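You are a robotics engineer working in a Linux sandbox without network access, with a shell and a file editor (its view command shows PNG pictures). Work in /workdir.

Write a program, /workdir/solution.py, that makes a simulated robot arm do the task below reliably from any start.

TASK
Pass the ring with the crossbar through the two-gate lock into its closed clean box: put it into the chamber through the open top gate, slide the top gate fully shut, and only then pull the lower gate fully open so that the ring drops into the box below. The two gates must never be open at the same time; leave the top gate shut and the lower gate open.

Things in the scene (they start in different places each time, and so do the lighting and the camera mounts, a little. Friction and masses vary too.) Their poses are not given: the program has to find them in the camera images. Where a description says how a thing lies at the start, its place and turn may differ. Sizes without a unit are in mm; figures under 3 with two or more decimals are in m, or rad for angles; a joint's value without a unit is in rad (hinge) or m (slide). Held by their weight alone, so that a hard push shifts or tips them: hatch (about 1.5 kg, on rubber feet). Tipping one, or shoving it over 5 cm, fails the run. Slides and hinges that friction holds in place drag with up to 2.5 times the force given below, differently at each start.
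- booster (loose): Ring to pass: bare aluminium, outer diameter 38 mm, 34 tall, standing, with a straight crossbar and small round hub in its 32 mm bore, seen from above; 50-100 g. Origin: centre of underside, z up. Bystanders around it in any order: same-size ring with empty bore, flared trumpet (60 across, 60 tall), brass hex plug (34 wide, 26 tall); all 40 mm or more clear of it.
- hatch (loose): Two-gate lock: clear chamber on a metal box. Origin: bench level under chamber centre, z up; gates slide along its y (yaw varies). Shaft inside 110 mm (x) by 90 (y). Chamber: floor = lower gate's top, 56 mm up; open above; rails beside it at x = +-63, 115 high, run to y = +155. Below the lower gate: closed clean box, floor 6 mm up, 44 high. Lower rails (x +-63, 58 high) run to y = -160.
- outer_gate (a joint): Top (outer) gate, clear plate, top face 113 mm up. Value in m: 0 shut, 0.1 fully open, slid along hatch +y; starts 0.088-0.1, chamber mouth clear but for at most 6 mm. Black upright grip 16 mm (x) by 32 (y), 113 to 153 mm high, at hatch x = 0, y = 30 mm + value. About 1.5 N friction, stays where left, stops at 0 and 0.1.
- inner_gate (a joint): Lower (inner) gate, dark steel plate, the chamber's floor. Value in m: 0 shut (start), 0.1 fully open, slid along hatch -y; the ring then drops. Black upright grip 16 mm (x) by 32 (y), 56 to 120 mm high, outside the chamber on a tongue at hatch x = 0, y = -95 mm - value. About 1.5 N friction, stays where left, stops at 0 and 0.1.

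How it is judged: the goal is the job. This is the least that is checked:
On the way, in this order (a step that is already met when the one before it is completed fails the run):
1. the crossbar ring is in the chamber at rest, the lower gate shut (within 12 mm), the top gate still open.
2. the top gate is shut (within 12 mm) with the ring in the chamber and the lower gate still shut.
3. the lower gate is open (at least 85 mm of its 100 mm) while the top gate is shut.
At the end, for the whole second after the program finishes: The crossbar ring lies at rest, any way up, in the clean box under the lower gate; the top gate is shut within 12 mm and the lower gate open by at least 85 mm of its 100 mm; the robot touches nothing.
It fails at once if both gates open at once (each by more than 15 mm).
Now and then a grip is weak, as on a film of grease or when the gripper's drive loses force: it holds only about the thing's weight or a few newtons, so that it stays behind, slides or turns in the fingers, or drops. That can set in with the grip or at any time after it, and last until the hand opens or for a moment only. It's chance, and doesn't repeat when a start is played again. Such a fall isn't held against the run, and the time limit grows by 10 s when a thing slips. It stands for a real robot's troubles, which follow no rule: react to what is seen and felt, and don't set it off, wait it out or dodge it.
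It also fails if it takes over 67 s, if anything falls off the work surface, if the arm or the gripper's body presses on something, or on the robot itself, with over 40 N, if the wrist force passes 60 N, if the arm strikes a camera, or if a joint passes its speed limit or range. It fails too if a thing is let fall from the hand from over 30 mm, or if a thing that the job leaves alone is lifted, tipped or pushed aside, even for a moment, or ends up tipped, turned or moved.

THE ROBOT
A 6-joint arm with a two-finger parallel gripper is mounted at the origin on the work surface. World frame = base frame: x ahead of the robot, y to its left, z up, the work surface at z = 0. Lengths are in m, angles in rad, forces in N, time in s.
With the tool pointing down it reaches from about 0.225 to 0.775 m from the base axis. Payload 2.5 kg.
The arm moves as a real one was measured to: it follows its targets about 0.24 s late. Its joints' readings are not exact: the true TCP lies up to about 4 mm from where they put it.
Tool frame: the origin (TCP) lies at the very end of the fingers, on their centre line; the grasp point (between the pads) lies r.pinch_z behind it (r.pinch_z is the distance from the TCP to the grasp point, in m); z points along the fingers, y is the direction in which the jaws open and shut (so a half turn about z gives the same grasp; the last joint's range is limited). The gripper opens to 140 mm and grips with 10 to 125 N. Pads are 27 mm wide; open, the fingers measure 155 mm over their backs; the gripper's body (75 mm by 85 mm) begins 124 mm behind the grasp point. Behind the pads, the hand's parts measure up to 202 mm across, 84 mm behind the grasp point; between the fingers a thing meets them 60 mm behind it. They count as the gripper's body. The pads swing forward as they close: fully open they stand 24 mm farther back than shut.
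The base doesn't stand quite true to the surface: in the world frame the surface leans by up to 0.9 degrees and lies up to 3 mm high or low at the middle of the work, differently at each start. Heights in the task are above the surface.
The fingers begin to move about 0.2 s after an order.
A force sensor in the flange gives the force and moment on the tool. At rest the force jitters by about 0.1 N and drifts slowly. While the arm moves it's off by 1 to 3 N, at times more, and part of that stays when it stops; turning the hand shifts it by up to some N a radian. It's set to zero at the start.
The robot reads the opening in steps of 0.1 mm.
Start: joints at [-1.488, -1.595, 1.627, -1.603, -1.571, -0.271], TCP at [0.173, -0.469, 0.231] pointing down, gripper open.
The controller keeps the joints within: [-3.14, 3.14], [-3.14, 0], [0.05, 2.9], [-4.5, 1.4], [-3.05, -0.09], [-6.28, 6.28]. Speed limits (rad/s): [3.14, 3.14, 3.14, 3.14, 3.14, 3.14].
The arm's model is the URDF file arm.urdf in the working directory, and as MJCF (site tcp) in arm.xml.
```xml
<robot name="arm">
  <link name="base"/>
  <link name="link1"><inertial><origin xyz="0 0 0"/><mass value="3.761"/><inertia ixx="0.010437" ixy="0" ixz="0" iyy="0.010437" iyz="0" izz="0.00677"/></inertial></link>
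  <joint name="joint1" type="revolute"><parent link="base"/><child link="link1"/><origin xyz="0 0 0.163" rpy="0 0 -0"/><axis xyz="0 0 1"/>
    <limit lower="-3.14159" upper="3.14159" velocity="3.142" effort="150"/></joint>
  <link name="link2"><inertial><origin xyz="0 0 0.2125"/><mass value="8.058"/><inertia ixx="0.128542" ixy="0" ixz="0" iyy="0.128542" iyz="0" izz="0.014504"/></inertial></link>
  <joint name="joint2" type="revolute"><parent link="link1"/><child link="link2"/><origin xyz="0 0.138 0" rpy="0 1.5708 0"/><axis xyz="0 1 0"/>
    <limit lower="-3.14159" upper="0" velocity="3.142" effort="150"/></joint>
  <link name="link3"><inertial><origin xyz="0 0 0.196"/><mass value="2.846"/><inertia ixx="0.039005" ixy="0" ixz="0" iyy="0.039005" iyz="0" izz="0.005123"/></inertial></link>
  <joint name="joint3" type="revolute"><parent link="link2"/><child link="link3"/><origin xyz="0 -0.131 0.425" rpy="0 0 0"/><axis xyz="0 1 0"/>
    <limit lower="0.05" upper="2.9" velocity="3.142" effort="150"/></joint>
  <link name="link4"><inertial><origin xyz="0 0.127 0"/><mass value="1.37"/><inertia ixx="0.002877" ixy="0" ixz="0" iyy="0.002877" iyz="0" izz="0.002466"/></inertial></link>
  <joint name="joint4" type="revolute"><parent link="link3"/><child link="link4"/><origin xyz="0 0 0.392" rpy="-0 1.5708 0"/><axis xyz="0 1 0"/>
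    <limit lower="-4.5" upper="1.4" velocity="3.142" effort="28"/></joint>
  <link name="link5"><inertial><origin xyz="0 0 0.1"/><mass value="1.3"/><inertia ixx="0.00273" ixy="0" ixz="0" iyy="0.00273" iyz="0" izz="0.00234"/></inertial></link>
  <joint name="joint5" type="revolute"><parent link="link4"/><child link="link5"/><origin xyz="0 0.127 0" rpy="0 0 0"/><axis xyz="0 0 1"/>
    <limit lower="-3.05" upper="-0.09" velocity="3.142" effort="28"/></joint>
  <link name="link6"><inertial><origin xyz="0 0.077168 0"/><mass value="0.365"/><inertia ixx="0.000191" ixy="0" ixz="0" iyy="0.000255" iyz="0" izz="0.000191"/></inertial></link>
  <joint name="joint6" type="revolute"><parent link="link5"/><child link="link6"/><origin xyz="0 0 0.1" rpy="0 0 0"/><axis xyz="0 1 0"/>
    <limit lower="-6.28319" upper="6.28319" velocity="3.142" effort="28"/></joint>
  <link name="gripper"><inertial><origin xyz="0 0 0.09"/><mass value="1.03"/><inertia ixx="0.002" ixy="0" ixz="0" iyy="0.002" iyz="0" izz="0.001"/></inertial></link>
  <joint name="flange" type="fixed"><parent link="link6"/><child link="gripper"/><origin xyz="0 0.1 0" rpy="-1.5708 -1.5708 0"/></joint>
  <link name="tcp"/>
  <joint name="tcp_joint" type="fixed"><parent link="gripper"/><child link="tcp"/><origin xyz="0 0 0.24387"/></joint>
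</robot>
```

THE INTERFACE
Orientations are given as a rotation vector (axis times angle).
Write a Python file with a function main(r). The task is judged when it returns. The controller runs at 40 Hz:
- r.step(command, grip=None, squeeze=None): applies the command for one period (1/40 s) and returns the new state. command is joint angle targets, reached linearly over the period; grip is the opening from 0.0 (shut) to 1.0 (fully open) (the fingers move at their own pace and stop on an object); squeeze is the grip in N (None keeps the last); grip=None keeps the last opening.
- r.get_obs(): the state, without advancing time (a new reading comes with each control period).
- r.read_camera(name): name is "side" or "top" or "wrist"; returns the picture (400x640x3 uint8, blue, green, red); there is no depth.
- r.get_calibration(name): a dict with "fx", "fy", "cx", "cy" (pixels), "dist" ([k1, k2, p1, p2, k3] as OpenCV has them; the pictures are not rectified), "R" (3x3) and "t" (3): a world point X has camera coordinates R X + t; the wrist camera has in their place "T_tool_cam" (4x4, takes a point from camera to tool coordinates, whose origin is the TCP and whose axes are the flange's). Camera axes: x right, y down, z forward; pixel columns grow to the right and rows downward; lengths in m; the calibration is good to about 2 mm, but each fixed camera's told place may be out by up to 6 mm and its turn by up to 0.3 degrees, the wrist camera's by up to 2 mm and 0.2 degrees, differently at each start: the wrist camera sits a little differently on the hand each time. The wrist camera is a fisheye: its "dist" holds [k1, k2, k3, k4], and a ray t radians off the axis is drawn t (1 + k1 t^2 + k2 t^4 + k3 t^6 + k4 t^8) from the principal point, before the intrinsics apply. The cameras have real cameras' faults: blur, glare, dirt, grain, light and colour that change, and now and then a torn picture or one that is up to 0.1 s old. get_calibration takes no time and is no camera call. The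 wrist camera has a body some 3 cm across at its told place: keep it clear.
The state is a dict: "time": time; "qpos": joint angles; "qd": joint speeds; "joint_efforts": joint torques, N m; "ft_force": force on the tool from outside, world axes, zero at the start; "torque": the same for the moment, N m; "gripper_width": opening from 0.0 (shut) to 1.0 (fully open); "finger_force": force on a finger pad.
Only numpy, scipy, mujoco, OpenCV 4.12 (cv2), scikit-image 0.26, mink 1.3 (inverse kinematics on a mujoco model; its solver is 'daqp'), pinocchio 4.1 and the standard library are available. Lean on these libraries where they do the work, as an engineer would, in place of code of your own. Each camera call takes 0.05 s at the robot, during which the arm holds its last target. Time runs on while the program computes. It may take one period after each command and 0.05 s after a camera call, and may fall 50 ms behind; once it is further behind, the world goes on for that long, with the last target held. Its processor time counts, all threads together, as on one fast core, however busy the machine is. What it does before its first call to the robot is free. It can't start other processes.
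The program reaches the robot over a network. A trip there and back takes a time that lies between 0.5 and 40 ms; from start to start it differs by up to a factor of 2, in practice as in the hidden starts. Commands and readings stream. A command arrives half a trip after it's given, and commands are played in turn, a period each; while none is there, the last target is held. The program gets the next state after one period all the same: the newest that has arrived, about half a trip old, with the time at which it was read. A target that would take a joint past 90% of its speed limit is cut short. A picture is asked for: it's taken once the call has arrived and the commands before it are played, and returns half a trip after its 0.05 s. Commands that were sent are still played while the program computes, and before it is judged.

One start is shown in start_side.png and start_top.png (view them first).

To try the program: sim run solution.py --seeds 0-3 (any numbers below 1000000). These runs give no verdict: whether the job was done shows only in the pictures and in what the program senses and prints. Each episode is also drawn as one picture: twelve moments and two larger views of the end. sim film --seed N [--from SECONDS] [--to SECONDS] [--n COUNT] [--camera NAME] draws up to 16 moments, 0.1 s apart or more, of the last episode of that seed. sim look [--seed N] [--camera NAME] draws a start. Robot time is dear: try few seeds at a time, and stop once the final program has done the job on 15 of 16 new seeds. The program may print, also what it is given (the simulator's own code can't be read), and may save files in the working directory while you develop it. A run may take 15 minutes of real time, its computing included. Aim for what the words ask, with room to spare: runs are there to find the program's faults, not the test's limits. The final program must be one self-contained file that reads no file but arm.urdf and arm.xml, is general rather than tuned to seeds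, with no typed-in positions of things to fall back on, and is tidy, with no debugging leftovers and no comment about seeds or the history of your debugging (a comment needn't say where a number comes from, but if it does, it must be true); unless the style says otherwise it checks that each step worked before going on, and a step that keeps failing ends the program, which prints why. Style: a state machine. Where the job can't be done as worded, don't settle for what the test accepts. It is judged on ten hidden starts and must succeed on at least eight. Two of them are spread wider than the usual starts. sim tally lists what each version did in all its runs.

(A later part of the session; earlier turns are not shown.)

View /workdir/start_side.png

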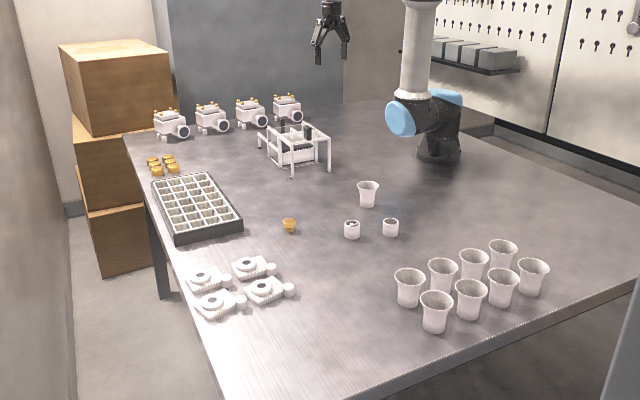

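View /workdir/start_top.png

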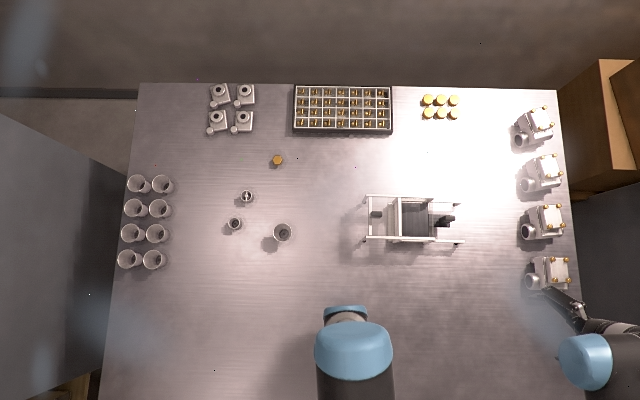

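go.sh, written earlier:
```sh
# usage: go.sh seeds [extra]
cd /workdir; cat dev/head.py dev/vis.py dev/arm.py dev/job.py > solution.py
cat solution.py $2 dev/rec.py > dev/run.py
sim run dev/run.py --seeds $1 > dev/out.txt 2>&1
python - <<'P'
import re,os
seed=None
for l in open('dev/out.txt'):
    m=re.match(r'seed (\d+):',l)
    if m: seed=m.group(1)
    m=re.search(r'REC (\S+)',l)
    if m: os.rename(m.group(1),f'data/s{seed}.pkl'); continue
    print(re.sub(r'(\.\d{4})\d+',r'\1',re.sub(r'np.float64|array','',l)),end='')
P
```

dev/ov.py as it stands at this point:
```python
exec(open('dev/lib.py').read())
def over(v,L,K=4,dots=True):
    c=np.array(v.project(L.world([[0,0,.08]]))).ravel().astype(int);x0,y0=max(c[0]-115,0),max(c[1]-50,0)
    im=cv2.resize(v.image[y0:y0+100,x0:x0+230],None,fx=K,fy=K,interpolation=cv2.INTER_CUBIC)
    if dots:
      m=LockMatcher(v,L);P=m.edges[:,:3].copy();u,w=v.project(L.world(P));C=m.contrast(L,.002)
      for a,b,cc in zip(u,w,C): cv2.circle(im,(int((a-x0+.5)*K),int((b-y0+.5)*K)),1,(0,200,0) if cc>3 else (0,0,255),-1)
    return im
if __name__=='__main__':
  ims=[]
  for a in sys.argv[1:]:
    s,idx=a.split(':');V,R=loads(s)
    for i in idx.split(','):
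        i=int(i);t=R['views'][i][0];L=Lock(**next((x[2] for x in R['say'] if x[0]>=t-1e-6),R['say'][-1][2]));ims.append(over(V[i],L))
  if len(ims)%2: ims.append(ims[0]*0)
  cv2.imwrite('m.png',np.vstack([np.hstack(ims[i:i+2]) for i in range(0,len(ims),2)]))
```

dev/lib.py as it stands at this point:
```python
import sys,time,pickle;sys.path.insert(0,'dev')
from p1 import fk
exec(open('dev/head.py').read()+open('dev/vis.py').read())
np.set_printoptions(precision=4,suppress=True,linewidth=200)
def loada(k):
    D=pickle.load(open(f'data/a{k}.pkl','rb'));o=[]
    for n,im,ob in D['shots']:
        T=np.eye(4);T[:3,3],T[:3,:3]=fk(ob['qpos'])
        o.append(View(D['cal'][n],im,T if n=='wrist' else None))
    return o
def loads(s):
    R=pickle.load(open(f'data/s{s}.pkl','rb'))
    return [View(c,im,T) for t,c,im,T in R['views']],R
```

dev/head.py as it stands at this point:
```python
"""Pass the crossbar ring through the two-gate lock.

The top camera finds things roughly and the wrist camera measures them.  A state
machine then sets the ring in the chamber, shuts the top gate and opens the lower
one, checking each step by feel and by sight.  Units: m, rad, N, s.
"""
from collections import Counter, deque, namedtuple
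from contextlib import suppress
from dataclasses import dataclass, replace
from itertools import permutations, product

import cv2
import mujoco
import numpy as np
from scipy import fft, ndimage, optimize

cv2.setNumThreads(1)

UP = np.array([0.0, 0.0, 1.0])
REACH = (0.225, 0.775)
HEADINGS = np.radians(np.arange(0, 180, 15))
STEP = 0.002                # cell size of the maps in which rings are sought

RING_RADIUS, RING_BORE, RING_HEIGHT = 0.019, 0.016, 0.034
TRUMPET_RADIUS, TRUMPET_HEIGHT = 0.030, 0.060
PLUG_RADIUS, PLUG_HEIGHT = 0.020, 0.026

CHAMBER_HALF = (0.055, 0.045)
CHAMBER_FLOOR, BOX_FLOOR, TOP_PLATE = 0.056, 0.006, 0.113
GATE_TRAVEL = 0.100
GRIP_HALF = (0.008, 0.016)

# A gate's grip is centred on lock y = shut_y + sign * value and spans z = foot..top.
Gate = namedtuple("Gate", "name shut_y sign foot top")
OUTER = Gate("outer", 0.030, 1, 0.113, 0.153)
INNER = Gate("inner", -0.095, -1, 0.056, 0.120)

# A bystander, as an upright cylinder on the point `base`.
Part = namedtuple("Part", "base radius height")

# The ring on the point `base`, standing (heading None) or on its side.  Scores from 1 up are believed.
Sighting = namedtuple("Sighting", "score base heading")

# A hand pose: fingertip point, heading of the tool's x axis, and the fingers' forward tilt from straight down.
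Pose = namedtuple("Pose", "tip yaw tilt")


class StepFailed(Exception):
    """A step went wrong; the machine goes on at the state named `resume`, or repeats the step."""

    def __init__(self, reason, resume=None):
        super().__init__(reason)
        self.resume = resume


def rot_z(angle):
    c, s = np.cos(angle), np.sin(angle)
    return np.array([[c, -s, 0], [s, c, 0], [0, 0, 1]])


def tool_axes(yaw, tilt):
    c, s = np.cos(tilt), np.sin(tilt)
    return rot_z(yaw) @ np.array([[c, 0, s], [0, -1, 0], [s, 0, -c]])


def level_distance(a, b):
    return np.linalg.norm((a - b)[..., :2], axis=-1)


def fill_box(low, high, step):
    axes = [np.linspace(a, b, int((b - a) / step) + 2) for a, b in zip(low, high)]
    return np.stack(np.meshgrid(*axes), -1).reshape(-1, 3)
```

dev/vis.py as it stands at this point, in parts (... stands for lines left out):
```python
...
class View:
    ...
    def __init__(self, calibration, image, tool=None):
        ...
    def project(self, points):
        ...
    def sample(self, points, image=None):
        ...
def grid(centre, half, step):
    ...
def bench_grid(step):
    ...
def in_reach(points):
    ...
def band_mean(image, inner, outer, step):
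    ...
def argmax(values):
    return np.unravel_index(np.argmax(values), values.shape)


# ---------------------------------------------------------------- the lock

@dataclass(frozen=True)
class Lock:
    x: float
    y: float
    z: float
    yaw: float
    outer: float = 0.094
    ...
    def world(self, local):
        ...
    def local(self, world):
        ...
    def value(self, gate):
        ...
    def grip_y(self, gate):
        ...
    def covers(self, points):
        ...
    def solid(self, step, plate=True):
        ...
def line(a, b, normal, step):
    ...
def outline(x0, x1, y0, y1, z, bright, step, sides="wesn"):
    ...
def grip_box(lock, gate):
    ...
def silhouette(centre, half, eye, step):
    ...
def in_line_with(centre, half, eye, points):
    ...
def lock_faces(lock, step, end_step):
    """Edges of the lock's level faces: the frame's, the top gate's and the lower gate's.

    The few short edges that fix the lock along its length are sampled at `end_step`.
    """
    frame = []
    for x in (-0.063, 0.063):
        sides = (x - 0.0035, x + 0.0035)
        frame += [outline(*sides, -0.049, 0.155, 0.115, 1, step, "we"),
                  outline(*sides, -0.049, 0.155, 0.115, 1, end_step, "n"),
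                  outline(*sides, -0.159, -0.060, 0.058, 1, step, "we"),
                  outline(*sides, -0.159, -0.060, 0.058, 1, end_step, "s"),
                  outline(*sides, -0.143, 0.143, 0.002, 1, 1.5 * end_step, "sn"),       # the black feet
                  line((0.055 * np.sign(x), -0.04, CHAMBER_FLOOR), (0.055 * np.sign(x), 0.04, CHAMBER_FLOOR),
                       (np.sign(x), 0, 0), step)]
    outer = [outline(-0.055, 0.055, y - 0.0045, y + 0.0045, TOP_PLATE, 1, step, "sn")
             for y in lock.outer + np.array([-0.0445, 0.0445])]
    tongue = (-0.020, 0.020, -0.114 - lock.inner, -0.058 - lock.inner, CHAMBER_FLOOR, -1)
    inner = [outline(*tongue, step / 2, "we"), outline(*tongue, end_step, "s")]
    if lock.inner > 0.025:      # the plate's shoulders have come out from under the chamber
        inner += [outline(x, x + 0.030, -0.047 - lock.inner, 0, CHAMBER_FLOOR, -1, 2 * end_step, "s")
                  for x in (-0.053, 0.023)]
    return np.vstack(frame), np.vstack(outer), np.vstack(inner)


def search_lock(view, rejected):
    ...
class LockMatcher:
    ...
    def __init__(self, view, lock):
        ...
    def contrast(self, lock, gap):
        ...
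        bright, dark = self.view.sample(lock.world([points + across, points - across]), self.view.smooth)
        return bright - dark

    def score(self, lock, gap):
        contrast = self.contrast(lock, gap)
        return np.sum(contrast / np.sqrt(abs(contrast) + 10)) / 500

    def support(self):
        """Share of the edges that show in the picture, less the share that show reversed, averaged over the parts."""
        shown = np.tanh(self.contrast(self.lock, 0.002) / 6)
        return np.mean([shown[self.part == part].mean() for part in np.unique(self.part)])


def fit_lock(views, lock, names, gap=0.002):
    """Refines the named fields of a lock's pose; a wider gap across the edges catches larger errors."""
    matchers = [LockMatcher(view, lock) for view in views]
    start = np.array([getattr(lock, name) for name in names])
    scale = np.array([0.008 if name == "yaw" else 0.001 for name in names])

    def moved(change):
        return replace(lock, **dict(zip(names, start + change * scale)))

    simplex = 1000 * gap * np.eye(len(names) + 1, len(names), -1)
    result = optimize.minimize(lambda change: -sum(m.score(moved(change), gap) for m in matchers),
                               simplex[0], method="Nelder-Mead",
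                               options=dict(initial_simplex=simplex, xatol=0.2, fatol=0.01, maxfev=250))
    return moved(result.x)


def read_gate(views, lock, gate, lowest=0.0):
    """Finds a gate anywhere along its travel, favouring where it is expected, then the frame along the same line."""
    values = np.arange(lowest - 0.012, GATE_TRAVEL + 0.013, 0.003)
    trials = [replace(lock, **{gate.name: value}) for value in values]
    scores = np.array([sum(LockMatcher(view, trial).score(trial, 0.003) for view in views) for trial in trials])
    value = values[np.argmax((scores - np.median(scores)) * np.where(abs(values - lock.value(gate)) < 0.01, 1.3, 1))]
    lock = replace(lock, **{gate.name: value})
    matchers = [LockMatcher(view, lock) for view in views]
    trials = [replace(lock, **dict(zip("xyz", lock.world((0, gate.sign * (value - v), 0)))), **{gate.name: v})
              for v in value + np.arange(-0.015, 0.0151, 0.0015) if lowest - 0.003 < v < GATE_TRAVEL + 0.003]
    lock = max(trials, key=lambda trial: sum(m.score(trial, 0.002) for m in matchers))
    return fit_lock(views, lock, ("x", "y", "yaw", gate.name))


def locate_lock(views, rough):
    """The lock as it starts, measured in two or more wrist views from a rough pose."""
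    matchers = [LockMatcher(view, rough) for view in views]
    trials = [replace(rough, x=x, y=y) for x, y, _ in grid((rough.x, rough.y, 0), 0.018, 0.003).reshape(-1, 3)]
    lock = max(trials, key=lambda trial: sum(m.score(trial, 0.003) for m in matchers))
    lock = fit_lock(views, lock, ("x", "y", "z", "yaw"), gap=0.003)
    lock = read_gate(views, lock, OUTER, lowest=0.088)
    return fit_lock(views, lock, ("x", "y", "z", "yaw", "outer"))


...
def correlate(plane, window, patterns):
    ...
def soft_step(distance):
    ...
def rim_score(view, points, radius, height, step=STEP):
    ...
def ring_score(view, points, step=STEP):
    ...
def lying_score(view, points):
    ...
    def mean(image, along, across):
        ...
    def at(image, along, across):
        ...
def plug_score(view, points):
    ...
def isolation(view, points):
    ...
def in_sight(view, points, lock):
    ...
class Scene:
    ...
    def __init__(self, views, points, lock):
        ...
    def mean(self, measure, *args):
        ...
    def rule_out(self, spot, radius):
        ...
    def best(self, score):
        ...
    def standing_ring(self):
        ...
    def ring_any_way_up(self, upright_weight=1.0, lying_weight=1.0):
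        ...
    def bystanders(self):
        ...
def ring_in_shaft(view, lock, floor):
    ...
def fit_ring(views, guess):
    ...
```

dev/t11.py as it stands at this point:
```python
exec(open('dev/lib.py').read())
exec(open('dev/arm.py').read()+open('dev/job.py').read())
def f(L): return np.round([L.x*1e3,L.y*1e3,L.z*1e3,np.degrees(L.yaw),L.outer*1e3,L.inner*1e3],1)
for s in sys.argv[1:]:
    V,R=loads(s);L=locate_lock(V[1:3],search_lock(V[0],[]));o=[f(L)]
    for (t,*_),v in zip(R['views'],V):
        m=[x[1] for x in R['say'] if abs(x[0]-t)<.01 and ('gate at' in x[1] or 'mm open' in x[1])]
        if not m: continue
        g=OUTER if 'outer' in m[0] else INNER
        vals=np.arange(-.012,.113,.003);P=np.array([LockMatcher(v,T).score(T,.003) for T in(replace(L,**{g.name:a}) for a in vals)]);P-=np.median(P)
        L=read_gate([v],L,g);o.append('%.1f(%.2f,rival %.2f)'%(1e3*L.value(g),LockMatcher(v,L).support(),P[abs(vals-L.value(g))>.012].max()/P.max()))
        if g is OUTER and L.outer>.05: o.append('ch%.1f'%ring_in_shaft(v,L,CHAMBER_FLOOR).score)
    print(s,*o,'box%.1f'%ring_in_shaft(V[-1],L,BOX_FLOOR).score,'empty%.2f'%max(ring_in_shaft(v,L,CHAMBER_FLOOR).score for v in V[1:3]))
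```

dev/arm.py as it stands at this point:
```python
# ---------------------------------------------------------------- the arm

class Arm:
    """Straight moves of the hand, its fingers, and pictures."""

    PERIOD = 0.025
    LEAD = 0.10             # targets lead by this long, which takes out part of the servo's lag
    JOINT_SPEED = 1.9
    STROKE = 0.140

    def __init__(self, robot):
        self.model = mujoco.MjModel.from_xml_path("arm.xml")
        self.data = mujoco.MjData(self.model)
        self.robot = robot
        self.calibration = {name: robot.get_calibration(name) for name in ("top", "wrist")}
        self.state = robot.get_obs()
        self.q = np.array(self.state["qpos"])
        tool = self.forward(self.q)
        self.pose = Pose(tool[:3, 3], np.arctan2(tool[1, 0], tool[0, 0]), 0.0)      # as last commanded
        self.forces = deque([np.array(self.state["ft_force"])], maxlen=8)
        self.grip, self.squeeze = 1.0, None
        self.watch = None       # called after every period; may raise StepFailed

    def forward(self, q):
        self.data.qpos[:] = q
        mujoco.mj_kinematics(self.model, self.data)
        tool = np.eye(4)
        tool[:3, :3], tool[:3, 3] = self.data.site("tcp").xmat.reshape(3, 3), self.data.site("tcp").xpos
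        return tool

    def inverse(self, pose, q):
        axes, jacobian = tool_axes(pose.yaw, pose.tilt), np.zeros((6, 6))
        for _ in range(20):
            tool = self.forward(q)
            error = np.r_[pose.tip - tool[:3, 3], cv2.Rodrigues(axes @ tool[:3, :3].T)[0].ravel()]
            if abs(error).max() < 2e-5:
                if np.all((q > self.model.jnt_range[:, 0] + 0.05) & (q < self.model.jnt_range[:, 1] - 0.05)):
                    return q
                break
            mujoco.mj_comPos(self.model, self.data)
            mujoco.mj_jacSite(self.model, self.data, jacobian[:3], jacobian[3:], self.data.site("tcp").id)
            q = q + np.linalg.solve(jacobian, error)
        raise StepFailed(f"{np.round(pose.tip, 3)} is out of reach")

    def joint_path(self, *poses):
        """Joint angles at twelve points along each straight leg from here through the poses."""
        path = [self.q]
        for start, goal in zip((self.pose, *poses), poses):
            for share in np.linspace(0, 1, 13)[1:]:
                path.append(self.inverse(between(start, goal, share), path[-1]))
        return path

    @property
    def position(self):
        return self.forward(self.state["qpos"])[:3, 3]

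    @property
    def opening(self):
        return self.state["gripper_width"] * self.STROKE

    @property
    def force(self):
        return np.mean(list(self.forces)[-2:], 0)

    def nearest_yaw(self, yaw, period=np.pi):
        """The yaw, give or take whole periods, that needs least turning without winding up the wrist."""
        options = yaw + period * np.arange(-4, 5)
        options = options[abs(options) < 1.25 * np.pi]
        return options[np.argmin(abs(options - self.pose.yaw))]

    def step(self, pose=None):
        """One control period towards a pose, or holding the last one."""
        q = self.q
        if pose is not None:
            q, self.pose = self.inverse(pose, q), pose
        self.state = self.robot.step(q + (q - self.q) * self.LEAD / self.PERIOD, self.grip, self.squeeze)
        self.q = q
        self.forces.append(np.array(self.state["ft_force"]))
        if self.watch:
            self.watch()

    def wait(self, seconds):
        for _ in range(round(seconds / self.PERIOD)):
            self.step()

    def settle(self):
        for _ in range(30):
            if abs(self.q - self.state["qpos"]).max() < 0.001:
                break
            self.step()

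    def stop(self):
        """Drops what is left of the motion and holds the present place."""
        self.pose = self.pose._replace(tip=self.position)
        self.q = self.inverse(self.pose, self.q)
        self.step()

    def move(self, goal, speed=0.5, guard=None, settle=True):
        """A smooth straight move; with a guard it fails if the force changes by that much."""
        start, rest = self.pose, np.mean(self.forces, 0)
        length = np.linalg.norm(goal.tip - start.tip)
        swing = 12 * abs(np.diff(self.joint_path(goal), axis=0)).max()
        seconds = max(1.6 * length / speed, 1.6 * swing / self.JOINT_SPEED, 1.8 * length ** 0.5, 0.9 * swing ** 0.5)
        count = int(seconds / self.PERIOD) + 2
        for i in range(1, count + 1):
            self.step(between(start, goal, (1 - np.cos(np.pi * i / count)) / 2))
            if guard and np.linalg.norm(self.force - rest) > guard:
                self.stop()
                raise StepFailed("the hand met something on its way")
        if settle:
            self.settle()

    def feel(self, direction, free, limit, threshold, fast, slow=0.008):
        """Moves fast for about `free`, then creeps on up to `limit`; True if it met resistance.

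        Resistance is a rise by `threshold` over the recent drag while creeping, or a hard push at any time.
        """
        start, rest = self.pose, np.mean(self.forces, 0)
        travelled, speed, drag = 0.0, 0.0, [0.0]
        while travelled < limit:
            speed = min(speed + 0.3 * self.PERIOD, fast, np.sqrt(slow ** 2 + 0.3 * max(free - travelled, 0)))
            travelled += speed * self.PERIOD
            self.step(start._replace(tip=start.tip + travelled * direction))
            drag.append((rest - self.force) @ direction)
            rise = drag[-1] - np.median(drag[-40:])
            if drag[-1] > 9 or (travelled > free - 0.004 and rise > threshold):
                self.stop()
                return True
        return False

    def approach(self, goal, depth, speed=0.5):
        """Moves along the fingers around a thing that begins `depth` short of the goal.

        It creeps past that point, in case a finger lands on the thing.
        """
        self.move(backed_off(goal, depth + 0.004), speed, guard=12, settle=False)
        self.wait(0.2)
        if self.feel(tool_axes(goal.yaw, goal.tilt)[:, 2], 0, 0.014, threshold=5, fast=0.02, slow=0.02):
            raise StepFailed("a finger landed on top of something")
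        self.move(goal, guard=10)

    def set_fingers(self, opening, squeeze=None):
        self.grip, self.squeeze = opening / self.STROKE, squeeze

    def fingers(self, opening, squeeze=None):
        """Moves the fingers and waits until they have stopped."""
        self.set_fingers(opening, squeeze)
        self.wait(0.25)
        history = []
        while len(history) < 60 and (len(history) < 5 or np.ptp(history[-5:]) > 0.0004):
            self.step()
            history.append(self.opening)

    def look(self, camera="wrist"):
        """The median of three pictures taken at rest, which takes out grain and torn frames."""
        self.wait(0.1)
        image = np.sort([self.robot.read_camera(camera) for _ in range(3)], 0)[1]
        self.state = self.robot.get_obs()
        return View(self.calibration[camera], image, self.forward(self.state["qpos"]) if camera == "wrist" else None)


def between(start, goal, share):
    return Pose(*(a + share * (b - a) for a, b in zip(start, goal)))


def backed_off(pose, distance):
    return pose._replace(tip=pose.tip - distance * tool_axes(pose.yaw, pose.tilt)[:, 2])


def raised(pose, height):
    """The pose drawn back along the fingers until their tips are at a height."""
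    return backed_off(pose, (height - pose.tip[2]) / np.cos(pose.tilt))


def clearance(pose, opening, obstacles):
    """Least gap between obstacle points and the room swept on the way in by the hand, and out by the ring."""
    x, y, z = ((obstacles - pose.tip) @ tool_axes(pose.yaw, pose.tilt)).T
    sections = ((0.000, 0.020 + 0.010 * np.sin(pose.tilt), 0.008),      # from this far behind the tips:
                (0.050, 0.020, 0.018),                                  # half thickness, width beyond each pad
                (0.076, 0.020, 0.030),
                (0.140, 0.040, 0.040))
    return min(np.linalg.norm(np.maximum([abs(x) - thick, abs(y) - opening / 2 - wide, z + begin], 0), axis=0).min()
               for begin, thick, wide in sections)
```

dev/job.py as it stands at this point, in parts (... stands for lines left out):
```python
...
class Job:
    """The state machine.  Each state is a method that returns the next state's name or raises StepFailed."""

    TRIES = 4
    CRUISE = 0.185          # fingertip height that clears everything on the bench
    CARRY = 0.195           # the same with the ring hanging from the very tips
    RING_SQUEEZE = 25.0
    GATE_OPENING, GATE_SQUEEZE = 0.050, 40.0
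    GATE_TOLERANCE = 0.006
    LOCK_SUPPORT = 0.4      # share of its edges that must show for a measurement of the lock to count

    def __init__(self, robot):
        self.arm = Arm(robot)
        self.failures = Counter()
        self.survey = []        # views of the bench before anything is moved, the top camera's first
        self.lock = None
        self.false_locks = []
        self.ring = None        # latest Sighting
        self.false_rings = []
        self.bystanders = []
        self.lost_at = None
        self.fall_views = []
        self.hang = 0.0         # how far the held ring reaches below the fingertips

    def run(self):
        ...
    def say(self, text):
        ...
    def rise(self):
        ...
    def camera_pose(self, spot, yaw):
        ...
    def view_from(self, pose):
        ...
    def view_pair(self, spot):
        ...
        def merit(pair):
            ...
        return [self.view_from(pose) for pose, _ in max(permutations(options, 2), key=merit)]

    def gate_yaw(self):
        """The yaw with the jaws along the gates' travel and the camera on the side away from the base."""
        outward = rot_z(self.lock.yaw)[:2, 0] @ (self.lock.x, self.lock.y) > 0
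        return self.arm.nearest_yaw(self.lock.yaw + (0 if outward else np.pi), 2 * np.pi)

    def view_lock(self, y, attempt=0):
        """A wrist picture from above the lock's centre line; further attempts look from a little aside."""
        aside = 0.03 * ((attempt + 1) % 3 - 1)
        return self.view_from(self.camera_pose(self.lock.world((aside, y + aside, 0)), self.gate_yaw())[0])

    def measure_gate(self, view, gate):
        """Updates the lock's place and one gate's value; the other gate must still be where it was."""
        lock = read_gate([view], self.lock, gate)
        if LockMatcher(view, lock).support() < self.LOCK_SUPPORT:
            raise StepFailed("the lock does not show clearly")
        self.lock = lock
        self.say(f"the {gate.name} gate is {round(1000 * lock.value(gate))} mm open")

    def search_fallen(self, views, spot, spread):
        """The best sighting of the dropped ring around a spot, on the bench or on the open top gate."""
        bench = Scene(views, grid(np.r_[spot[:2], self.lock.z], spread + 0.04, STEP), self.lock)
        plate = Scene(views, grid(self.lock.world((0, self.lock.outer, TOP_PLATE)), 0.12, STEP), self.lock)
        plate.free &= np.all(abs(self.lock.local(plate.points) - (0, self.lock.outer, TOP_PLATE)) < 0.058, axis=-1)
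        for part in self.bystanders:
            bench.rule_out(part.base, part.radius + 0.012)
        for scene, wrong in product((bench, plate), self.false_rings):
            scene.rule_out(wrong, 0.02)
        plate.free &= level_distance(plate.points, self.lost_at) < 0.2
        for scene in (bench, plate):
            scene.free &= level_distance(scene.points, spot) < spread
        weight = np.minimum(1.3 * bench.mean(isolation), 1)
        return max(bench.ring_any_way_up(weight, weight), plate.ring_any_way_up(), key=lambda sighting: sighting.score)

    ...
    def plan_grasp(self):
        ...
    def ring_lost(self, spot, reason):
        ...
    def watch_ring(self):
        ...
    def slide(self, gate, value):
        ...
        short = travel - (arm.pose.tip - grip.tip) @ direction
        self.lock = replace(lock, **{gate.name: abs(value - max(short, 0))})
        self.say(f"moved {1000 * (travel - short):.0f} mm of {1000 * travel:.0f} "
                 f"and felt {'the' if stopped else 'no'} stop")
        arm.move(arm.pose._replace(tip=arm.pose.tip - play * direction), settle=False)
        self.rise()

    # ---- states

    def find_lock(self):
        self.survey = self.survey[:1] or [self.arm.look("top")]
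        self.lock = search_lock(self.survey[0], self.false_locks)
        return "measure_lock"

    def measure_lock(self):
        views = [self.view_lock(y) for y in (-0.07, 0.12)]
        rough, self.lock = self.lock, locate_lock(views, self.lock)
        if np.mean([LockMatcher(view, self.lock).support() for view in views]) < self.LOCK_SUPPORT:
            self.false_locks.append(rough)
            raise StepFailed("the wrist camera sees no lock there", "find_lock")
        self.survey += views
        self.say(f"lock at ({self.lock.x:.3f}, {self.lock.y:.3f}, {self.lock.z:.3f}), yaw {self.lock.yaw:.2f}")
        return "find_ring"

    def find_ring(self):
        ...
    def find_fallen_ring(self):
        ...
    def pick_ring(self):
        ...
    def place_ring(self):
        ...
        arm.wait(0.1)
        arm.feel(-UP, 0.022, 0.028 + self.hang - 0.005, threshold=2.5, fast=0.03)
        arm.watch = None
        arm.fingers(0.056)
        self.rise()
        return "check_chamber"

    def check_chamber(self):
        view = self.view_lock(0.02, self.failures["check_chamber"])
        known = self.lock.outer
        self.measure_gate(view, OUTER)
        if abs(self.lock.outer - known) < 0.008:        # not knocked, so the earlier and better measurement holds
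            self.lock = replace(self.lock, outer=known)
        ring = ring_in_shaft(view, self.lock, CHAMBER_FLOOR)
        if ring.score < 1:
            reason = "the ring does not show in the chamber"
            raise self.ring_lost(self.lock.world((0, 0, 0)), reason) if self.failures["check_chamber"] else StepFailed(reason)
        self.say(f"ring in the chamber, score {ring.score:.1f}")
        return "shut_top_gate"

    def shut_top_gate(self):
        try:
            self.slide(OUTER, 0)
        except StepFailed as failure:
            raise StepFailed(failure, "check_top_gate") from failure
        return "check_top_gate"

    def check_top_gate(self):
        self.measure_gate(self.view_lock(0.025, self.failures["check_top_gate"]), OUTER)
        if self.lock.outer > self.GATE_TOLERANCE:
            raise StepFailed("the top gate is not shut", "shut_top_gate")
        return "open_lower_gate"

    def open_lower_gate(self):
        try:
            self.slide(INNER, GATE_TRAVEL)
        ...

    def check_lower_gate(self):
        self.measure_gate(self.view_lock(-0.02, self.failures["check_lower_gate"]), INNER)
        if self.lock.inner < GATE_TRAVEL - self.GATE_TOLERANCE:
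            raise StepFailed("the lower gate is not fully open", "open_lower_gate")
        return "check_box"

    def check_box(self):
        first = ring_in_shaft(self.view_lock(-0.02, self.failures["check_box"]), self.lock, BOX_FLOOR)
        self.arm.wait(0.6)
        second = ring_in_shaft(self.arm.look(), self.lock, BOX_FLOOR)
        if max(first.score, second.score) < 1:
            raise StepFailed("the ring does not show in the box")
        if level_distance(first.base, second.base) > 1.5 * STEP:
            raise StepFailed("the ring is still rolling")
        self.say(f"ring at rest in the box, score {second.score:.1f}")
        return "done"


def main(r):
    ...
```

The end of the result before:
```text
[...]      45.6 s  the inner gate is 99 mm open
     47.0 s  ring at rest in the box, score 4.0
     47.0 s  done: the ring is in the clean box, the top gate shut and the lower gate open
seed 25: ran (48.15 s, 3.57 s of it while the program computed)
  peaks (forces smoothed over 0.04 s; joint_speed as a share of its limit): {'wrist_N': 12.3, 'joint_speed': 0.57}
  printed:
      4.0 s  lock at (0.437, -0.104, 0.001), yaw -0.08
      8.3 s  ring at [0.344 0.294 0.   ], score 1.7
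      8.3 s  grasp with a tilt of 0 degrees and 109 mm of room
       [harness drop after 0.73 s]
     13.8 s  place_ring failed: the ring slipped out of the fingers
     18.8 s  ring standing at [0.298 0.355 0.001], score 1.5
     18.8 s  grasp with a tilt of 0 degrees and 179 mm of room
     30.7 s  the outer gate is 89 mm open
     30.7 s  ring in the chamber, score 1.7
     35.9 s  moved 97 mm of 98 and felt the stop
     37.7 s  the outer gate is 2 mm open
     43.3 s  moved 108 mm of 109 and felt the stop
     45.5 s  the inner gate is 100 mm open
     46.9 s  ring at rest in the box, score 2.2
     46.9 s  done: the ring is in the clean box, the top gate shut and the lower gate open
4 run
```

```bash
cd /workdir; python dev/ov.py 24:1,2,-5,-4,-3,-1; python - <<'E'
exec(open('dev/lib.py').read())
V,R=loads(24);L=locate_lock(V[1:3],search_lock(V[0],[]));print(L)
for i in (1,2,-5,-4):
  v=V[i];vals=np.arange(-.012,.113,.003);P=np.array([LockMatcher(v,T).score(T,.003) for T in(replace(L,outer=a) for a in vals)]);print(np.round((P-np.median(P))*10).astype(int))
E
```

View /workdir/m.png

```text
Lock(x=np.float64(0.6229982842028198), y=np.float64(-0.09343601933458989), z=np.float64(-0.0016869379682324759), yaw=np.float64(0.008835798636033263), outer=np.float64(0.095093992319681), inner=0.0)
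[ 0  1  5  3 -3 -6 -3  0 -1 -1 -1 -1  0  1  0 -2 -3 -3 -3 -1  1  1  0  1  1  2  0 -2 -2  3  4  4  2  0 -1  0  1  1  0  0  0  0]
[  2  -2 -10 -11  -2   6   8  -1  -7  -5   3   5  -4 -10  -9  -3   2  -2  -6  -6  -2   1  -1  -3  -1   0  -2  -2   0   4   8   5   2   3  13  26  26   9   3   3   8   8]
[ 1 -4 -8 -3 13 14  3 -2 -4 -3 -1 -1  0  0 -1 -2 -1  0 -1 -2 -4 -4 -2  0  0  1  2  3  3  4  3  0  0  3  8 10  9  7  4  2  2  2]
[ 0 -4 -6 -5  9 14  4 -3 -4 -4 -2 -2  0 -1 -1 -2 -1  0  0 -1 -3 -4 -3 -1  0  2  3  4  4  5  5  1  0  2 10 12 11  7  5  3  3  3]
```

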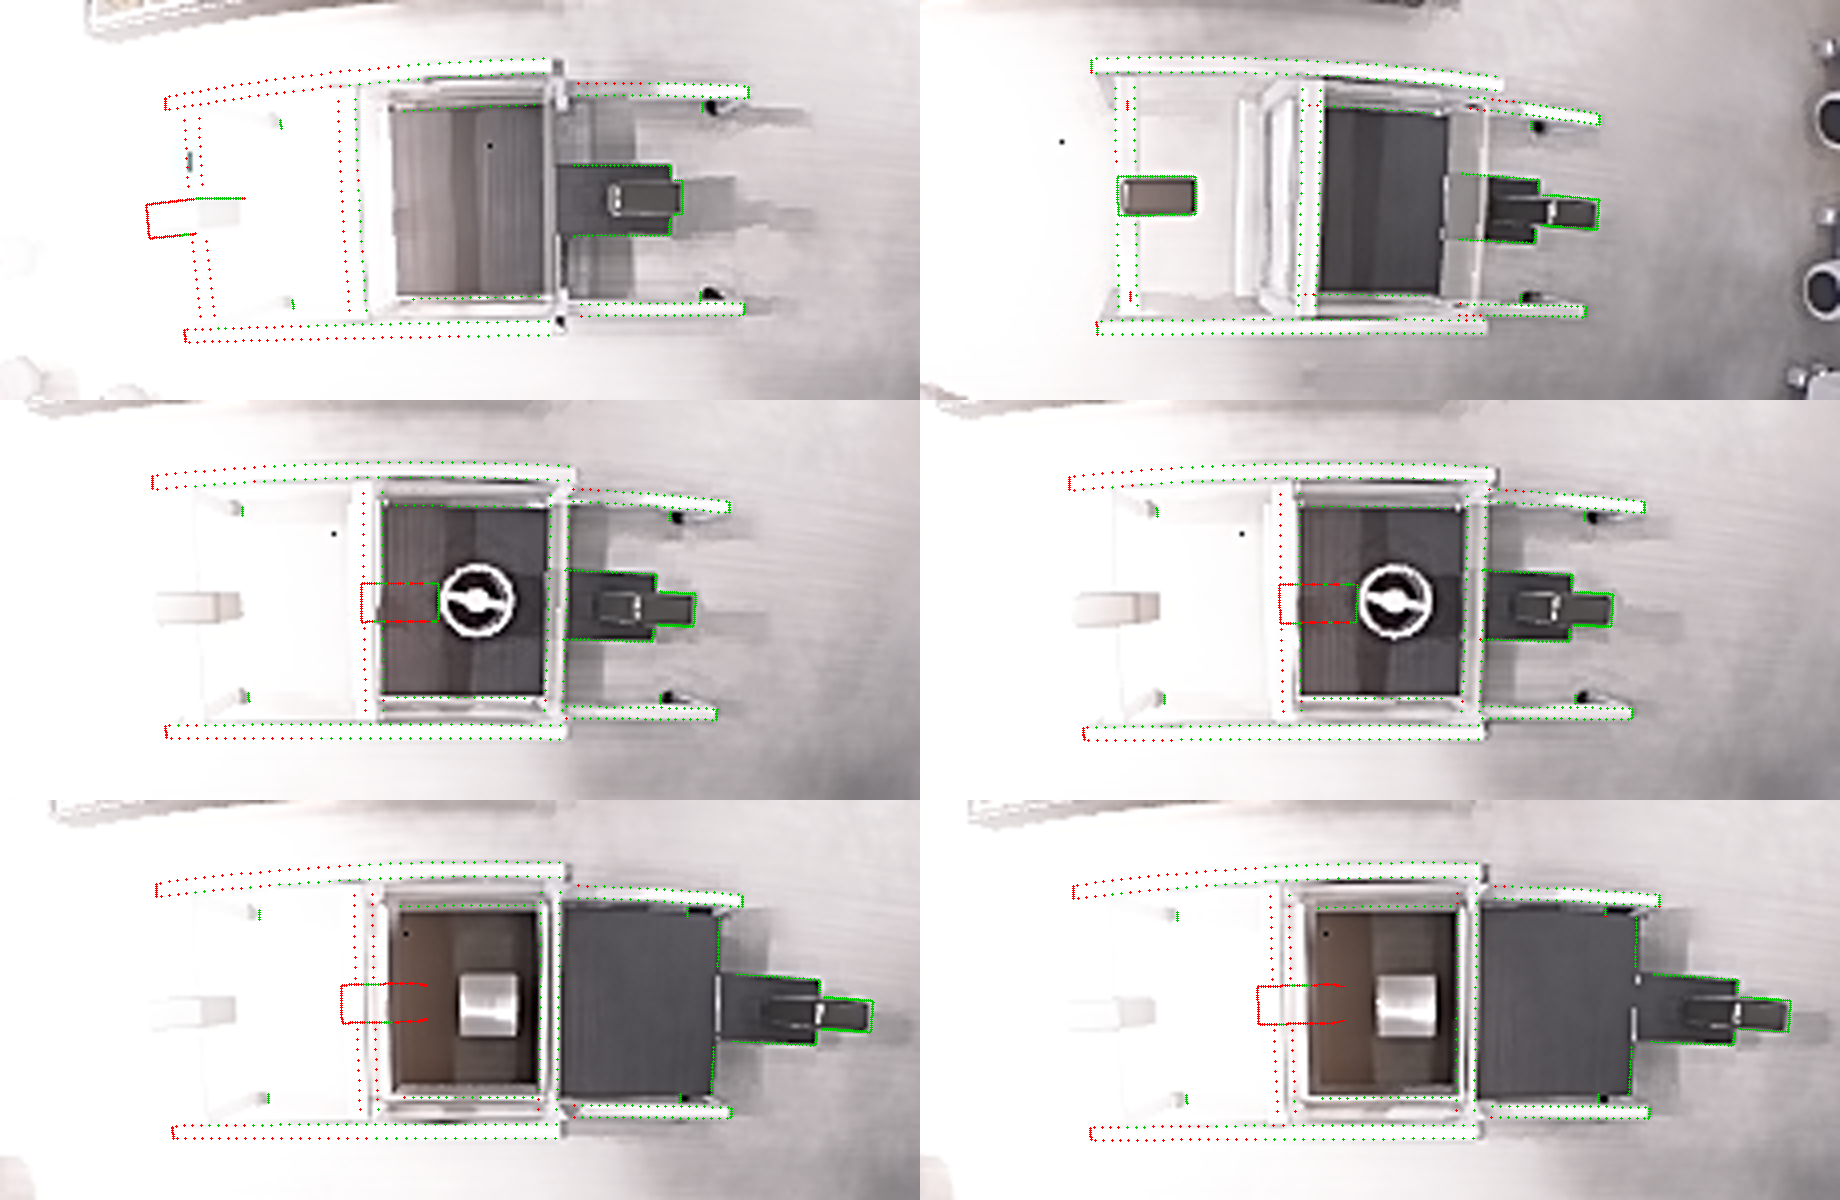

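```bash
cd /workdir; cat > dev/t13.py <<'E'
exec(open('dev/lib.py').read())
res={}
for s in '0 1 2 4 5 6 7 8 13 16 17 18 19 20 21 22 23 24 25'.split():
    V,R=loads(s);L0=locate_lock(V[1:3],search_lock(V[0],[]));k=0;o=[]
    for (t,*_),v in zip(R['views'],V):
        m=[x[1] for x in R['say'] if abs(x[0]-t)<.01 and ('gate at' in x[1] or 'mm open' in x[1])]
        if not m: continue
        g=OUTER if 'outer' in m[0] else INNER
        true=.1 if g is INNER else L0.outer if k==0 or s=='24' else 0;k+=1
        L=L0 if g is OUTER or s=='24' else replace(L0,outer=0)
        vals=np.arange(-.012,.113,.003);r=[]
        M=[LockMatcher(v,replace(L,**{g.name:a})) for a in vals];C=[m.contrast(m.lock,.0025)[m.part==g.name] for m in M]
        for c0 in (6,15):
            P=np.array([np.tanh(c/c0).mean() for c in C]);n=abs(vals-true)<.005;r.append('%.2f/%.2f'%(P[n].max(),P[abs(vals-true)>.011].max()))
        o.append(' '.join(r))
    L=np.array(R['log']);ff=[]
    for x in R['say']:
        if x[1].startswith(('slid','moved')): w=L[(L[:,0]>x[0]-1.5)&(L[:,0]<=x[0]),11];ff.append('%.1f..%.1f'%(np.median(w),np.median(w[-8:])))
    print(s,' | '.join(o),' pad',*ff)
E
python dev/t13.py
```

```text
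0 0.74/0.36 0.63/0.38 | 0.81/0.27 0.74/0.26 | 0.95/0.43 0.92/0.46  pad 0.9..1.2 1.3..1.7
1 0.84/0.52 0.83/0.47 | 0.98/0.29 0.95/0.27 | 0.92/0.47 0.87/0.37  pad 1.9..1.8 1.0..1.0
2 0.95/0.39 0.91/0.36 | 0.99/0.43 0.96/0.36 | 0.96/0.29 0.89/0.32  pad 1.4..1.3 1.6..1.6
4 0.94/0.38 0.92/0.35 | 0.86/0.28 0.83/0.28 | 0.96/0.33 0.94/0.32  pad 1.8..2.2 1.0..1.3
5 0.95/0.48 0.93/0.43 | 0.96/0.43 0.93/0.36 | 0.99/0.56 0.95/0.45  pad 1.6..1.5 0.9..0.9
6 0.89/0.43 0.81/0.39 | 0.85/0.31 0.81/0.27 | 1.00/0.35 0.97/0.37  pad 1.7..1.6 1.3..1.5
7 0.93/0.48 0.87/0.44 | 0.97/0.41 0.93/0.32 | 0.96/0.38 0.93/0.38  pad 1.2..1.2 1.2..1.4
8 0.90/0.23 0.87/0.25 | 0.75/0.28 0.74/0.27 | 0.96/0.29 0.96/0.30  pad 1.0..0.9 1.8..1.8
13 0.89/0.58 0.87/0.52 | 0.91/0.39 0.89/0.34 | 0.98/0.45 0.95/0.41  pad 1.7..1.8 1.3..1.4
16 0.98/0.49 0.95/0.39 | 0.97/0.40 0.93/0.30 | 0.97/0.87 0.91/0.78 | 1.00/0.79 0.94/0.71  pad 1.0..1.0 1.7..1.8
17 0.88/0.46 0.86/0.40 | 0.96/0.28 0.95/0.22 | 0.99/0.46 0.97/0.47  pad 1.8..2.0 1.3..1.4
18 0.77/0.38 0.74/0.36 | 0.92/0.11 0.81/0.10 | 0.96/0.50 0.90/0.49  pad 1.5..1.4 1.9..1.8
19 0.99/0.40 0.99/0.36 | 0.82/0.39 0.80/0.30 | 1.00/0.72 0.96/0.67  pad 1.2..1.4 1.6..1.7
20 0.79/0.52 0.79/0.45 | 0.91/0.60 0.89/0.43 | 0.97/0.47 0.94/0.49  pad 1.6..1.6 1.2..1.0
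21 0.95/0.34 0.92/0.34 | 0.95/0.49 0.91/0.46 | 0.90/0.27 0.87/0.22 | 0.99/0.44 0.92/0.43  pad 1.7..1.6 1.0..1.0
22 0.98/0.41 0.96/0.39 | 0.94/0.22 0.90/0.19 | 0.99/0.47 0.97/0.45  pad 1.4..1.3 2.1..2.1
23 0.87/0.44 0.81/0.40 | 0.86/0.43 0.81/0.36 | 0.97/0.43 0.96/0.46  pad 1.4..1.4 1.5..1.4
24 0.69/0.54 0.55/0.49 | 0.71/0.54 0.59/0.49 | 1.00/0.42 0.98/0.43  pad 0.0..0.0 1.1..1.4
25 0.88/0.43 0.87/0.41 | 0.89/0.26 0.88/0.24 | 0.99/0.50 0.97/0.49  pad 1.8..2.0 1.3..1.4
```

```bash
cd /workdir; python - <<'E'
exec(open('dev/ed.py').read())
s=open('dev/head.py').read()
s=between(s,"# A gate's grip","# A bystander",'''# A gate's grip is centred on lock y = shut_y + sign * value and spans z = foot..top.
# The fingers straddle it with `play` on either side.
Gate = namedtuple("Gate", "name shut_y sign foot top play")
OUTER = Gate("outer", 0.030, 1, 0.113, 0.153, 0.013)
INNER = Gate("inner", -0.095, -1, 0.056, 0.120, 0.009)

''')
s=sub(s,"GATE_TRAVEL = 0.100\n","GATE_TRAVEL, OUTER_LEAST_START = 0.100, 0.088\n")
open('dev/head.py','w').write(s)
s=open('dev/vis.py').read()
s=sub(s,"-0.047 - lock.inner","-0.049 - lock.inner")
s=sub(s,"    outer: float = 0.094","    outer: float = (OUTER_LEAST_START + GATE_TRAVEL) / 2")
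s=between(s,"    def support","def fit_lock",'''    def support(self, parts=("frame", "outer", "inner")):
        """Share of the parts' edges that show in the picture, however faintly, less the share that show reversed."""
        shown = np.tanh(self.contrast(self.lock, 0.0025) / 7)
        return np.mean([shown[self.part == part].mean() for part in parts])


def lock_support(views, lock, *parts):
    return np.mean([LockMatcher(view, lock).support(*parts) for view in views])


''')
s=between(s,'    trials = [replace(lock, **{gate.name: value}) for value in values]','def locate_lock','''    support = np.array([lock_support(views, replace(lock, **{gate.name: value}), [gate.name]) for value in values])
    value = values[np.argmax(support + 0.15 * (abs(values - lock.value(gate)) < 0.01))]
    lock = replace(lock, **{gate.name: value})
    matchers = [LockMatcher(view, lock) for view in views]

    def shifted(shift):
        """The frame moved along the travel under a gate that stays where it was seen."""
        return replace(lock, **dict(zip("xyz", lock.world((0, gate.sign * shift, 0)))), **{gate.name: value - shift})

    shifts = [s for s in np.arange(-0.015, 0.0151, 0.0015) if lowest - 0.003 < value - s < GATE_TRAVEL + 0.003]
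    shift = max(shifts, key=lambda s: sum(m.score(shifted(s), 0.002) for m in matchers) - 15 * abs(s))
    return fit_lock(views, shifted(shift), ("x", "y", "yaw", gate.name))


''')
s=sub(s,'''lowest=0.088)
    return fit_lock(views, lock, ("x", "y", "z", "yaw", "outer"))''','''lowest=OUTER_LEAST_START)
    lock = fit_lock(views, lock, ("x", "y", "z", "yaw", "outer"))
    return replace(lock, outer=np.clip(lock.outer, OUTER_LEAST_START, GATE_TRAVEL))''')
open('dev/vis.py','w').write(s)
s=open('dev/arm.py').read()
s=sub(s,"        self.grip, self.squeeze = 1.0, None\n","        self.pad_forces = deque(maxlen=8)\n        self.grip, self.squeeze = 1.0, None\n")
s=sub(s,"        if self.watch:",'        self.pad_forces.append(self.state["finger_force"])\n        if self.watch:')
open('dev/arm.py','w').write(s)
s=open('dev/job.py').read()
s=sub(s,"    GATE_OPENING, GATE_SQUEEZE = 0.050, 40.0\n","    GATE_SQUEEZE = 40.0     # keeps the fingers from yielding\n")
s=between(s,"    def view_lock","    def search_fallen",'''    def view_lock(self, y, attempt=0):
        """A wrist picture from above the lock's centre line; further attempts look from aside, to escape glare."""
        aside = 0.03 * ((attempt + 1) % 3 - 1)
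        return self.view_from(self.camera_pose(self.lock.world((aside, y + aside, 0)), self.gate_yaw())[0])

''')
s=between(s,"    def slide","    # ---- states",'''    def slide(self, gate, value, check):
        """Slides a gate by its grip to the stop at `value`, and goes on to the state `check` whatever happens.

        The fingers straddle the grip and one pad drives it.  Clamped, the grip would make the light lock
        follow the hand's path, which is never quite true to the rails, and lift it off its feet.
        """
        arm, lock = self.arm, self.lock
        # The slight downward slope makes the pad's friction press the lock onto the bench.
        direction = gate.sign * (1 if value else -1) * rot_z(lock.yaw)[:, 1] - 0.016 * UP
        travel, depth = abs(value - lock.value(gate)) + gate.play, 0.020
        grip = Pose(lock.world((0, lock.grip_y(gate), gate.top - depth)), self.gate_yaw(), 0.0)
        self.gate_felt_home = False
        arm.set_fingers(2 * (GRIP_HALF[1] + gate.play), self.GATE_SQUEEZE)
        try:
            arm.move(raised(grip, self.CRUISE))
            arm.approach(grip, depth)
            stopped = arm.feel(direction, travel - 0.004, travel + 0.005, threshold=2.0, fast=0.06)
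        except StepFailed as failure:
            raise StepFailed(failure, check) from failure
        short = travel - (arm.pose.tip - grip.tip) @ direction
        if max(arm.pad_forces) > 0.3:       # the grip is against the pad, so the hand's place tells the gate's
            self.lock = replace(lock, **{gate.name: abs(value - max(short, 0))})
            self.gate_felt_home = short < self.GATE_TOLERANCE
        self.say(f"moved {1000 * (travel - short):.0f} mm of {1000 * travel:.0f} "
                 f"and felt {'the' if stopped else 'no'} stop")
        arm.move(arm.pose._replace(tip=arm.pose.tip - gate.play * direction), settle=False)
        self.rise()
        return check

    def confirm_gate(self, gate, value, y, redo):
        """Fails, to the state `redo`, unless a gate was both felt to reach `value` and is seen to be there."""
        views = []
        for attempt, spot in enumerate((y, gate.shut_y + gate.sign * GATE_TRAVEL)):
            views.append(self.view_lock(spot, attempt))
            lock = read_gate(views, self.lock, gate)
            clear = lock_support(views, lock) > self.LOCK_SUPPORT
            if clear and self.gate_felt_home and abs(lock.value(gate) - value) < self.GATE_TOLERANCE:
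                self.lock = lock
                self.say(f"the {gate.name} gate is seen {round(1000 * lock.value(gate))} mm open")
                return
        if not clear:
            raise StepFailed("the lock does not show clearly")
        self.lock = lock
        raise StepFailed(f"the {gate.name} gate is seen {round(1000 * lock.value(gate))} mm open, and was "
                         f"{'' if self.gate_felt_home else 'not '}felt to reach its stop", redo)

''')
s=sub(s,"np.mean([LockMatcher(view, self.lock).support() for view in views])","lock_support(views, self.lock)")
s=between(s,"    def check_chamber","    def check_box",'''    def check_chamber(self):
        tried = self.failures["check_chamber"]
        ring = ring_in_shaft(self.view_lock(0.02, tried), self.lock, CHAMBER_FLOOR)
        if ring.score < 1:
            reason = "the ring does not show in the chamber"
            raise self.ring_lost(self.lock.world((0, 0, 0)), reason) if tried else StepFailed(reason)
        self.say(f"ring in the chamber, score {ring.score:.1f}")
        return "shut_top_gate"

    def shut_top_gate(self):
        return self.slide(OUTER, 0, "check_top_gate")

    def check_top_gate(self):
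        self.confirm_gate(OUTER, 0, 0.025, "shut_top_gate")
        return "open_lower_gate"

    def open_lower_gate(self):
        return self.slide(INNER, GATE_TRAVEL, "check_lower_gate")

    def check_lower_gate(self):
        self.confirm_gate(INNER, GATE_TRAVEL, -0.02, "open_lower_gate")
        return "check_box"

''')
s=sub(s,"        self.hang = 0.0 ","        self.gate_felt_home = False\n        self.hang = 0.0 ")
open('dev/job.py','w').write(s)
s=open('dev/t11.py').read()
s=s.replace("L=read_gate([v],L,g);o.append('%.1f(%.2f,rival %.2f)'%(1e3*L.value(g),LockMatcher(v,L).support(),P[abs(vals-L.value(g))>.012].max()/P.max()))","L=read_gate([v],L,g);o.append('%.1f(%.2f)'%(1e3*L.value(g),LockMatcher(v,L).support()))")
open('dev/t11.py','w').write(s)
E
python dev/t11.py 0 2 8 13 16 19 20 21 24;  bash dev/go.sh 24-24 | grep -vE "s  [a-z_]+$"; bash dev/go.sh 30-35 | grep -vE "s  [a-z_]+$|drawn"
```

```text
0 [ 588.5 -157.7    1.1  -16.8   96.8    0. ] 93.7(0.75) ch1.7 -0.8(0.83) 98.8(0.80) box2.8 empty0.90
2 [599.9 -94.7  -3.2 -14.2  96.1   0. ] 96.4(0.94) ch1.7 0.8(0.92) 99.2(0.91) box1.7 empty0.75
8 [ 548.5 -126.6   -1.     9.6   99.2    0. ] 99.0(0.95) ch1.7 1.0(0.90) 99.4(0.91) box3.0 empty0.75
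13 [572.6 -22.2  -1.3  -8.3  90.6   0. ] 90.1(0.89) ch1.7 1.4(0.89) 99.8(0.84) box2.1 empty0.82
16 [436.4 -60.6   2.2  -5.4  95.4   0. ] 95.5(0.95) ch5.6 0.7(0.94) 99.5(0.94) 98.5(0.85) box2.6 empty0.84
19 [ 539.  -158.7   -2.5  -15.2   91.1    0. ] 91.0(0.94) ch1.7 -0.3(0.86) 98.9(0.92) box1.5 empty0.78
20 [ 433.  -142.3    1.1    0.8   94.1    0. ] 93.4(0.82) ch5.1 1.9(0.86) 99.7(0.86) box1.5 empty0.92
21 [480.3 -45.8   1.6 -14.4  97.3   0. ] 97.3(0.94) ch3.1 1.8(0.91) 2.0(0.90) 100.7(0.91) box1.7 empty0.85
24 [623.  -93.4  -1.7   0.5  95.1   0. ] 91.9(0.79) ch1.6 92.6(0.81) ch1.6 101.1(0.74) box4.0 empty0.90
seed 24: ran (38.56 s, 2.46 s of it while the program computed)
  peaks (forces smoothed over 0.04 s; joint_speed as a share of its limit): {'wrist_N': 7.95, 'joint_speed': 0.56}
  printed:
      4.2 s  lock at (0.623, -0.093, -0.002), yaw 0.01
      8.0 s  ring at [ 0.481  0.207 -0.002], score 1.4
      8.0 s  grasp with a tilt of 0 degrees and 35 mm of room
     20.4 s  ring in the chamber, score 1.6
     26.0 s  moved 110 mm of 108 and felt the stop
     27.9 s  the outer gate is seen 0 mm open
     33.8 s  moved 110 mm of 109 and felt the stop
     36.0 s  the inner gate is seen 99 mm open
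     37.3 s  ring at rest in the box, score 2.3
     37.3 s  done: the ring is in the clean box, the top gate shut and the lower gate open
seed 24 drawn, picture: /workdir/pics/film_35_24.png
1 run
seed 30: ran (36.57 s, 2.36 s of it while the program computed)
  peaks (forces smoothed over 0.04 s; joint_speed as a share of its limit): {'wrist_N': 10.55, 'joint_speed': 0.56}
  printed:
      3.6 s  lock at (0.439, -0.142, -0.003), yaw 0.06
      7.2 s  ring at [ 0.576  0.131 -0.002], score 1.7
      7.2 s  grasp with a tilt of 0 degrees and 34 mm of room
     19.0 s  ring in the chamber, score 1.8
     24.3 s  moved 109 mm of 111 and felt the stop
     26.2 s  the outer gate is seen 0 mm open
     31.7 s  moved 108 mm of 109 and felt the stop
     33.9 s  the inner gate is seen 100 mm open
     35.3 s  ring at rest in the box, score 2.9
     35.3 s  done: the ring is in the clean box, the top gate shut and the lower gate open
seed 31: ran (37.87 s, 2.36 s of it while the program computed)
  peaks (forces smoothed over 0.04 s; joint_speed as a share of its limit): {'wrist_N': 8.62, 'joint_speed': 0.56}
  printed:
      4.2 s  lock at (0.647, -0.111, 0.001), yaw -0.02
      8.1 s  ring at [ 0.356  0.226 -0.003], score 1.3
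      8.1 s  grasp with a tilt of 0 degrees and 94 mm of room
     20.9 s  ring in the chamber, score 1.6
     25.9 s  moved 107 mm of 110 and felt the stop
     27.8 s  the outer gate is seen 1 mm open
     33.0 s  moved 105 mm of 109 and felt the stop
     35.2 s  the inner gate is seen 100 mm open
     36.6 s  ring at rest in the box, score 2.9
     36.6 s  done: the ring is in the clean box, the top gate shut and the lower gate open
seed 32: ran (38.25 s, 2.33 s of it while the program computed)
  peaks (forces smoothed over 0.04 s; joint_speed as a share of its limit): {'wrist_N': 9.14, 'joint_speed': 0.56}
  printed:
      3.7 s  lock at (0.532, -0.210, 0.002), yaw -0.11
      7.6 s  ring at [ 0.373  0.282 -0.   ], score 1.6
      7.6 s  grasp with a tilt of 0 degrees and 40 mm of room
     20.8 s  ring in the chamber, score 1.7
     26.1 s  moved 109 mm of 110 and felt the stop
     27.9 s  the outer gate is seen 1 mm open
     33.5 s  moved 108 mm of 109 and felt the stop
     35.6 s  the inner gate is seen 100 mm open
     37.0 s  ring at rest in the box, score 2.1
     37.0 s  done: the ring is in the clean box, the top gate shut and the lower gate open
seed 33: ran (37.51 s, 2.39 s of it while the program computed)
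  peaks (forces smoothed over 0.04 s; joint_speed as a share of its limit): {'wrist_N': 8.38, 'joint_speed': 0.57}
  printed:
      3.9 s  lock at (0.607, -0.158, -0.002), yaw -0.15
      7.6 s  ring at [ 0.534  0.256 -0.002], score 1.7
      7.6 s  grasp with a tilt of 0 degrees and 39 mm of room
     20.3 s  ring in the chamber, score 1.7
     25.4 s  moved 107 mm of 109 and felt the stop
     27.2 s  the outer gate is seen 1 mm open
     32.7 s  moved 107 mm of 109 and felt the stop
     34.8 s  the inner gate is seen 101 mm open
     36.2 s  ring at rest in the box, score 4.6
     36.2 s  done: the ring is in the clean box, the top gate shut and the lower gate open
seed 34: ran (38.24 s, 1.62 s of it while the program computed)
  peaks (forces smoothed over 0.04 s; joint_speed as a share of its limit): {'wrist_N': 8.24, 'joint_speed': 0.56}
  printed:
      3.9 s  lock at (0.536, -0.096, -0.004), yaw 0.09
      7.3 s  ring at [ 0.562  0.367 -0.005], score 1.7
      7.3 s  grasp with a tilt of 0 degrees and 32 mm of room
     20.7 s  ring in the chamber, score 1.6
     26.0 s  moved 106 mm of 107 and felt the stop
     27.9 s  the outer gate is seen 1 mm open
     33.5 s  moved 108 mm of 109 and felt the stop
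     35.6 s  the inner gate is seen 100 mm open
     36.9 s  ring at rest in the box, score 2.3
     36.9 s  done: the ring is in the clean box, the top gate shut and the lower gate open
seed 35: ran (39.21 s, 2.34 s of it while the program computed)
  peaks (forces smoothed over 0.04 s; joint_speed as a share of its limit): {'wrist_N': 10.86, 'joint_speed': 0.56}
  printed:
      3.9 s  lock at (0.571, -0.198, -0.003), yaw 0.27
      7.8 s  ring at [ 0.584  0.275 -0.004], score 1.5
      7.8 s  grasp with a tilt of 0 degrees and 28 mm of room
     21.5 s  ring in the chamber, score 1.7
     26.8 s  moved 102 mm of 102 and felt the stop
     28.7 s  the outer gate is seen 0 mm open
     34.4 s  moved 109 mm of 109 and felt the stop
     36.6 s  the inner gate is seen 99 mm open
     37.9 s  ring at rest in the box, score 3.4
     37.9 s  done: the ring is in the clean box, the top gate shut and the lower gate open
6 run
```

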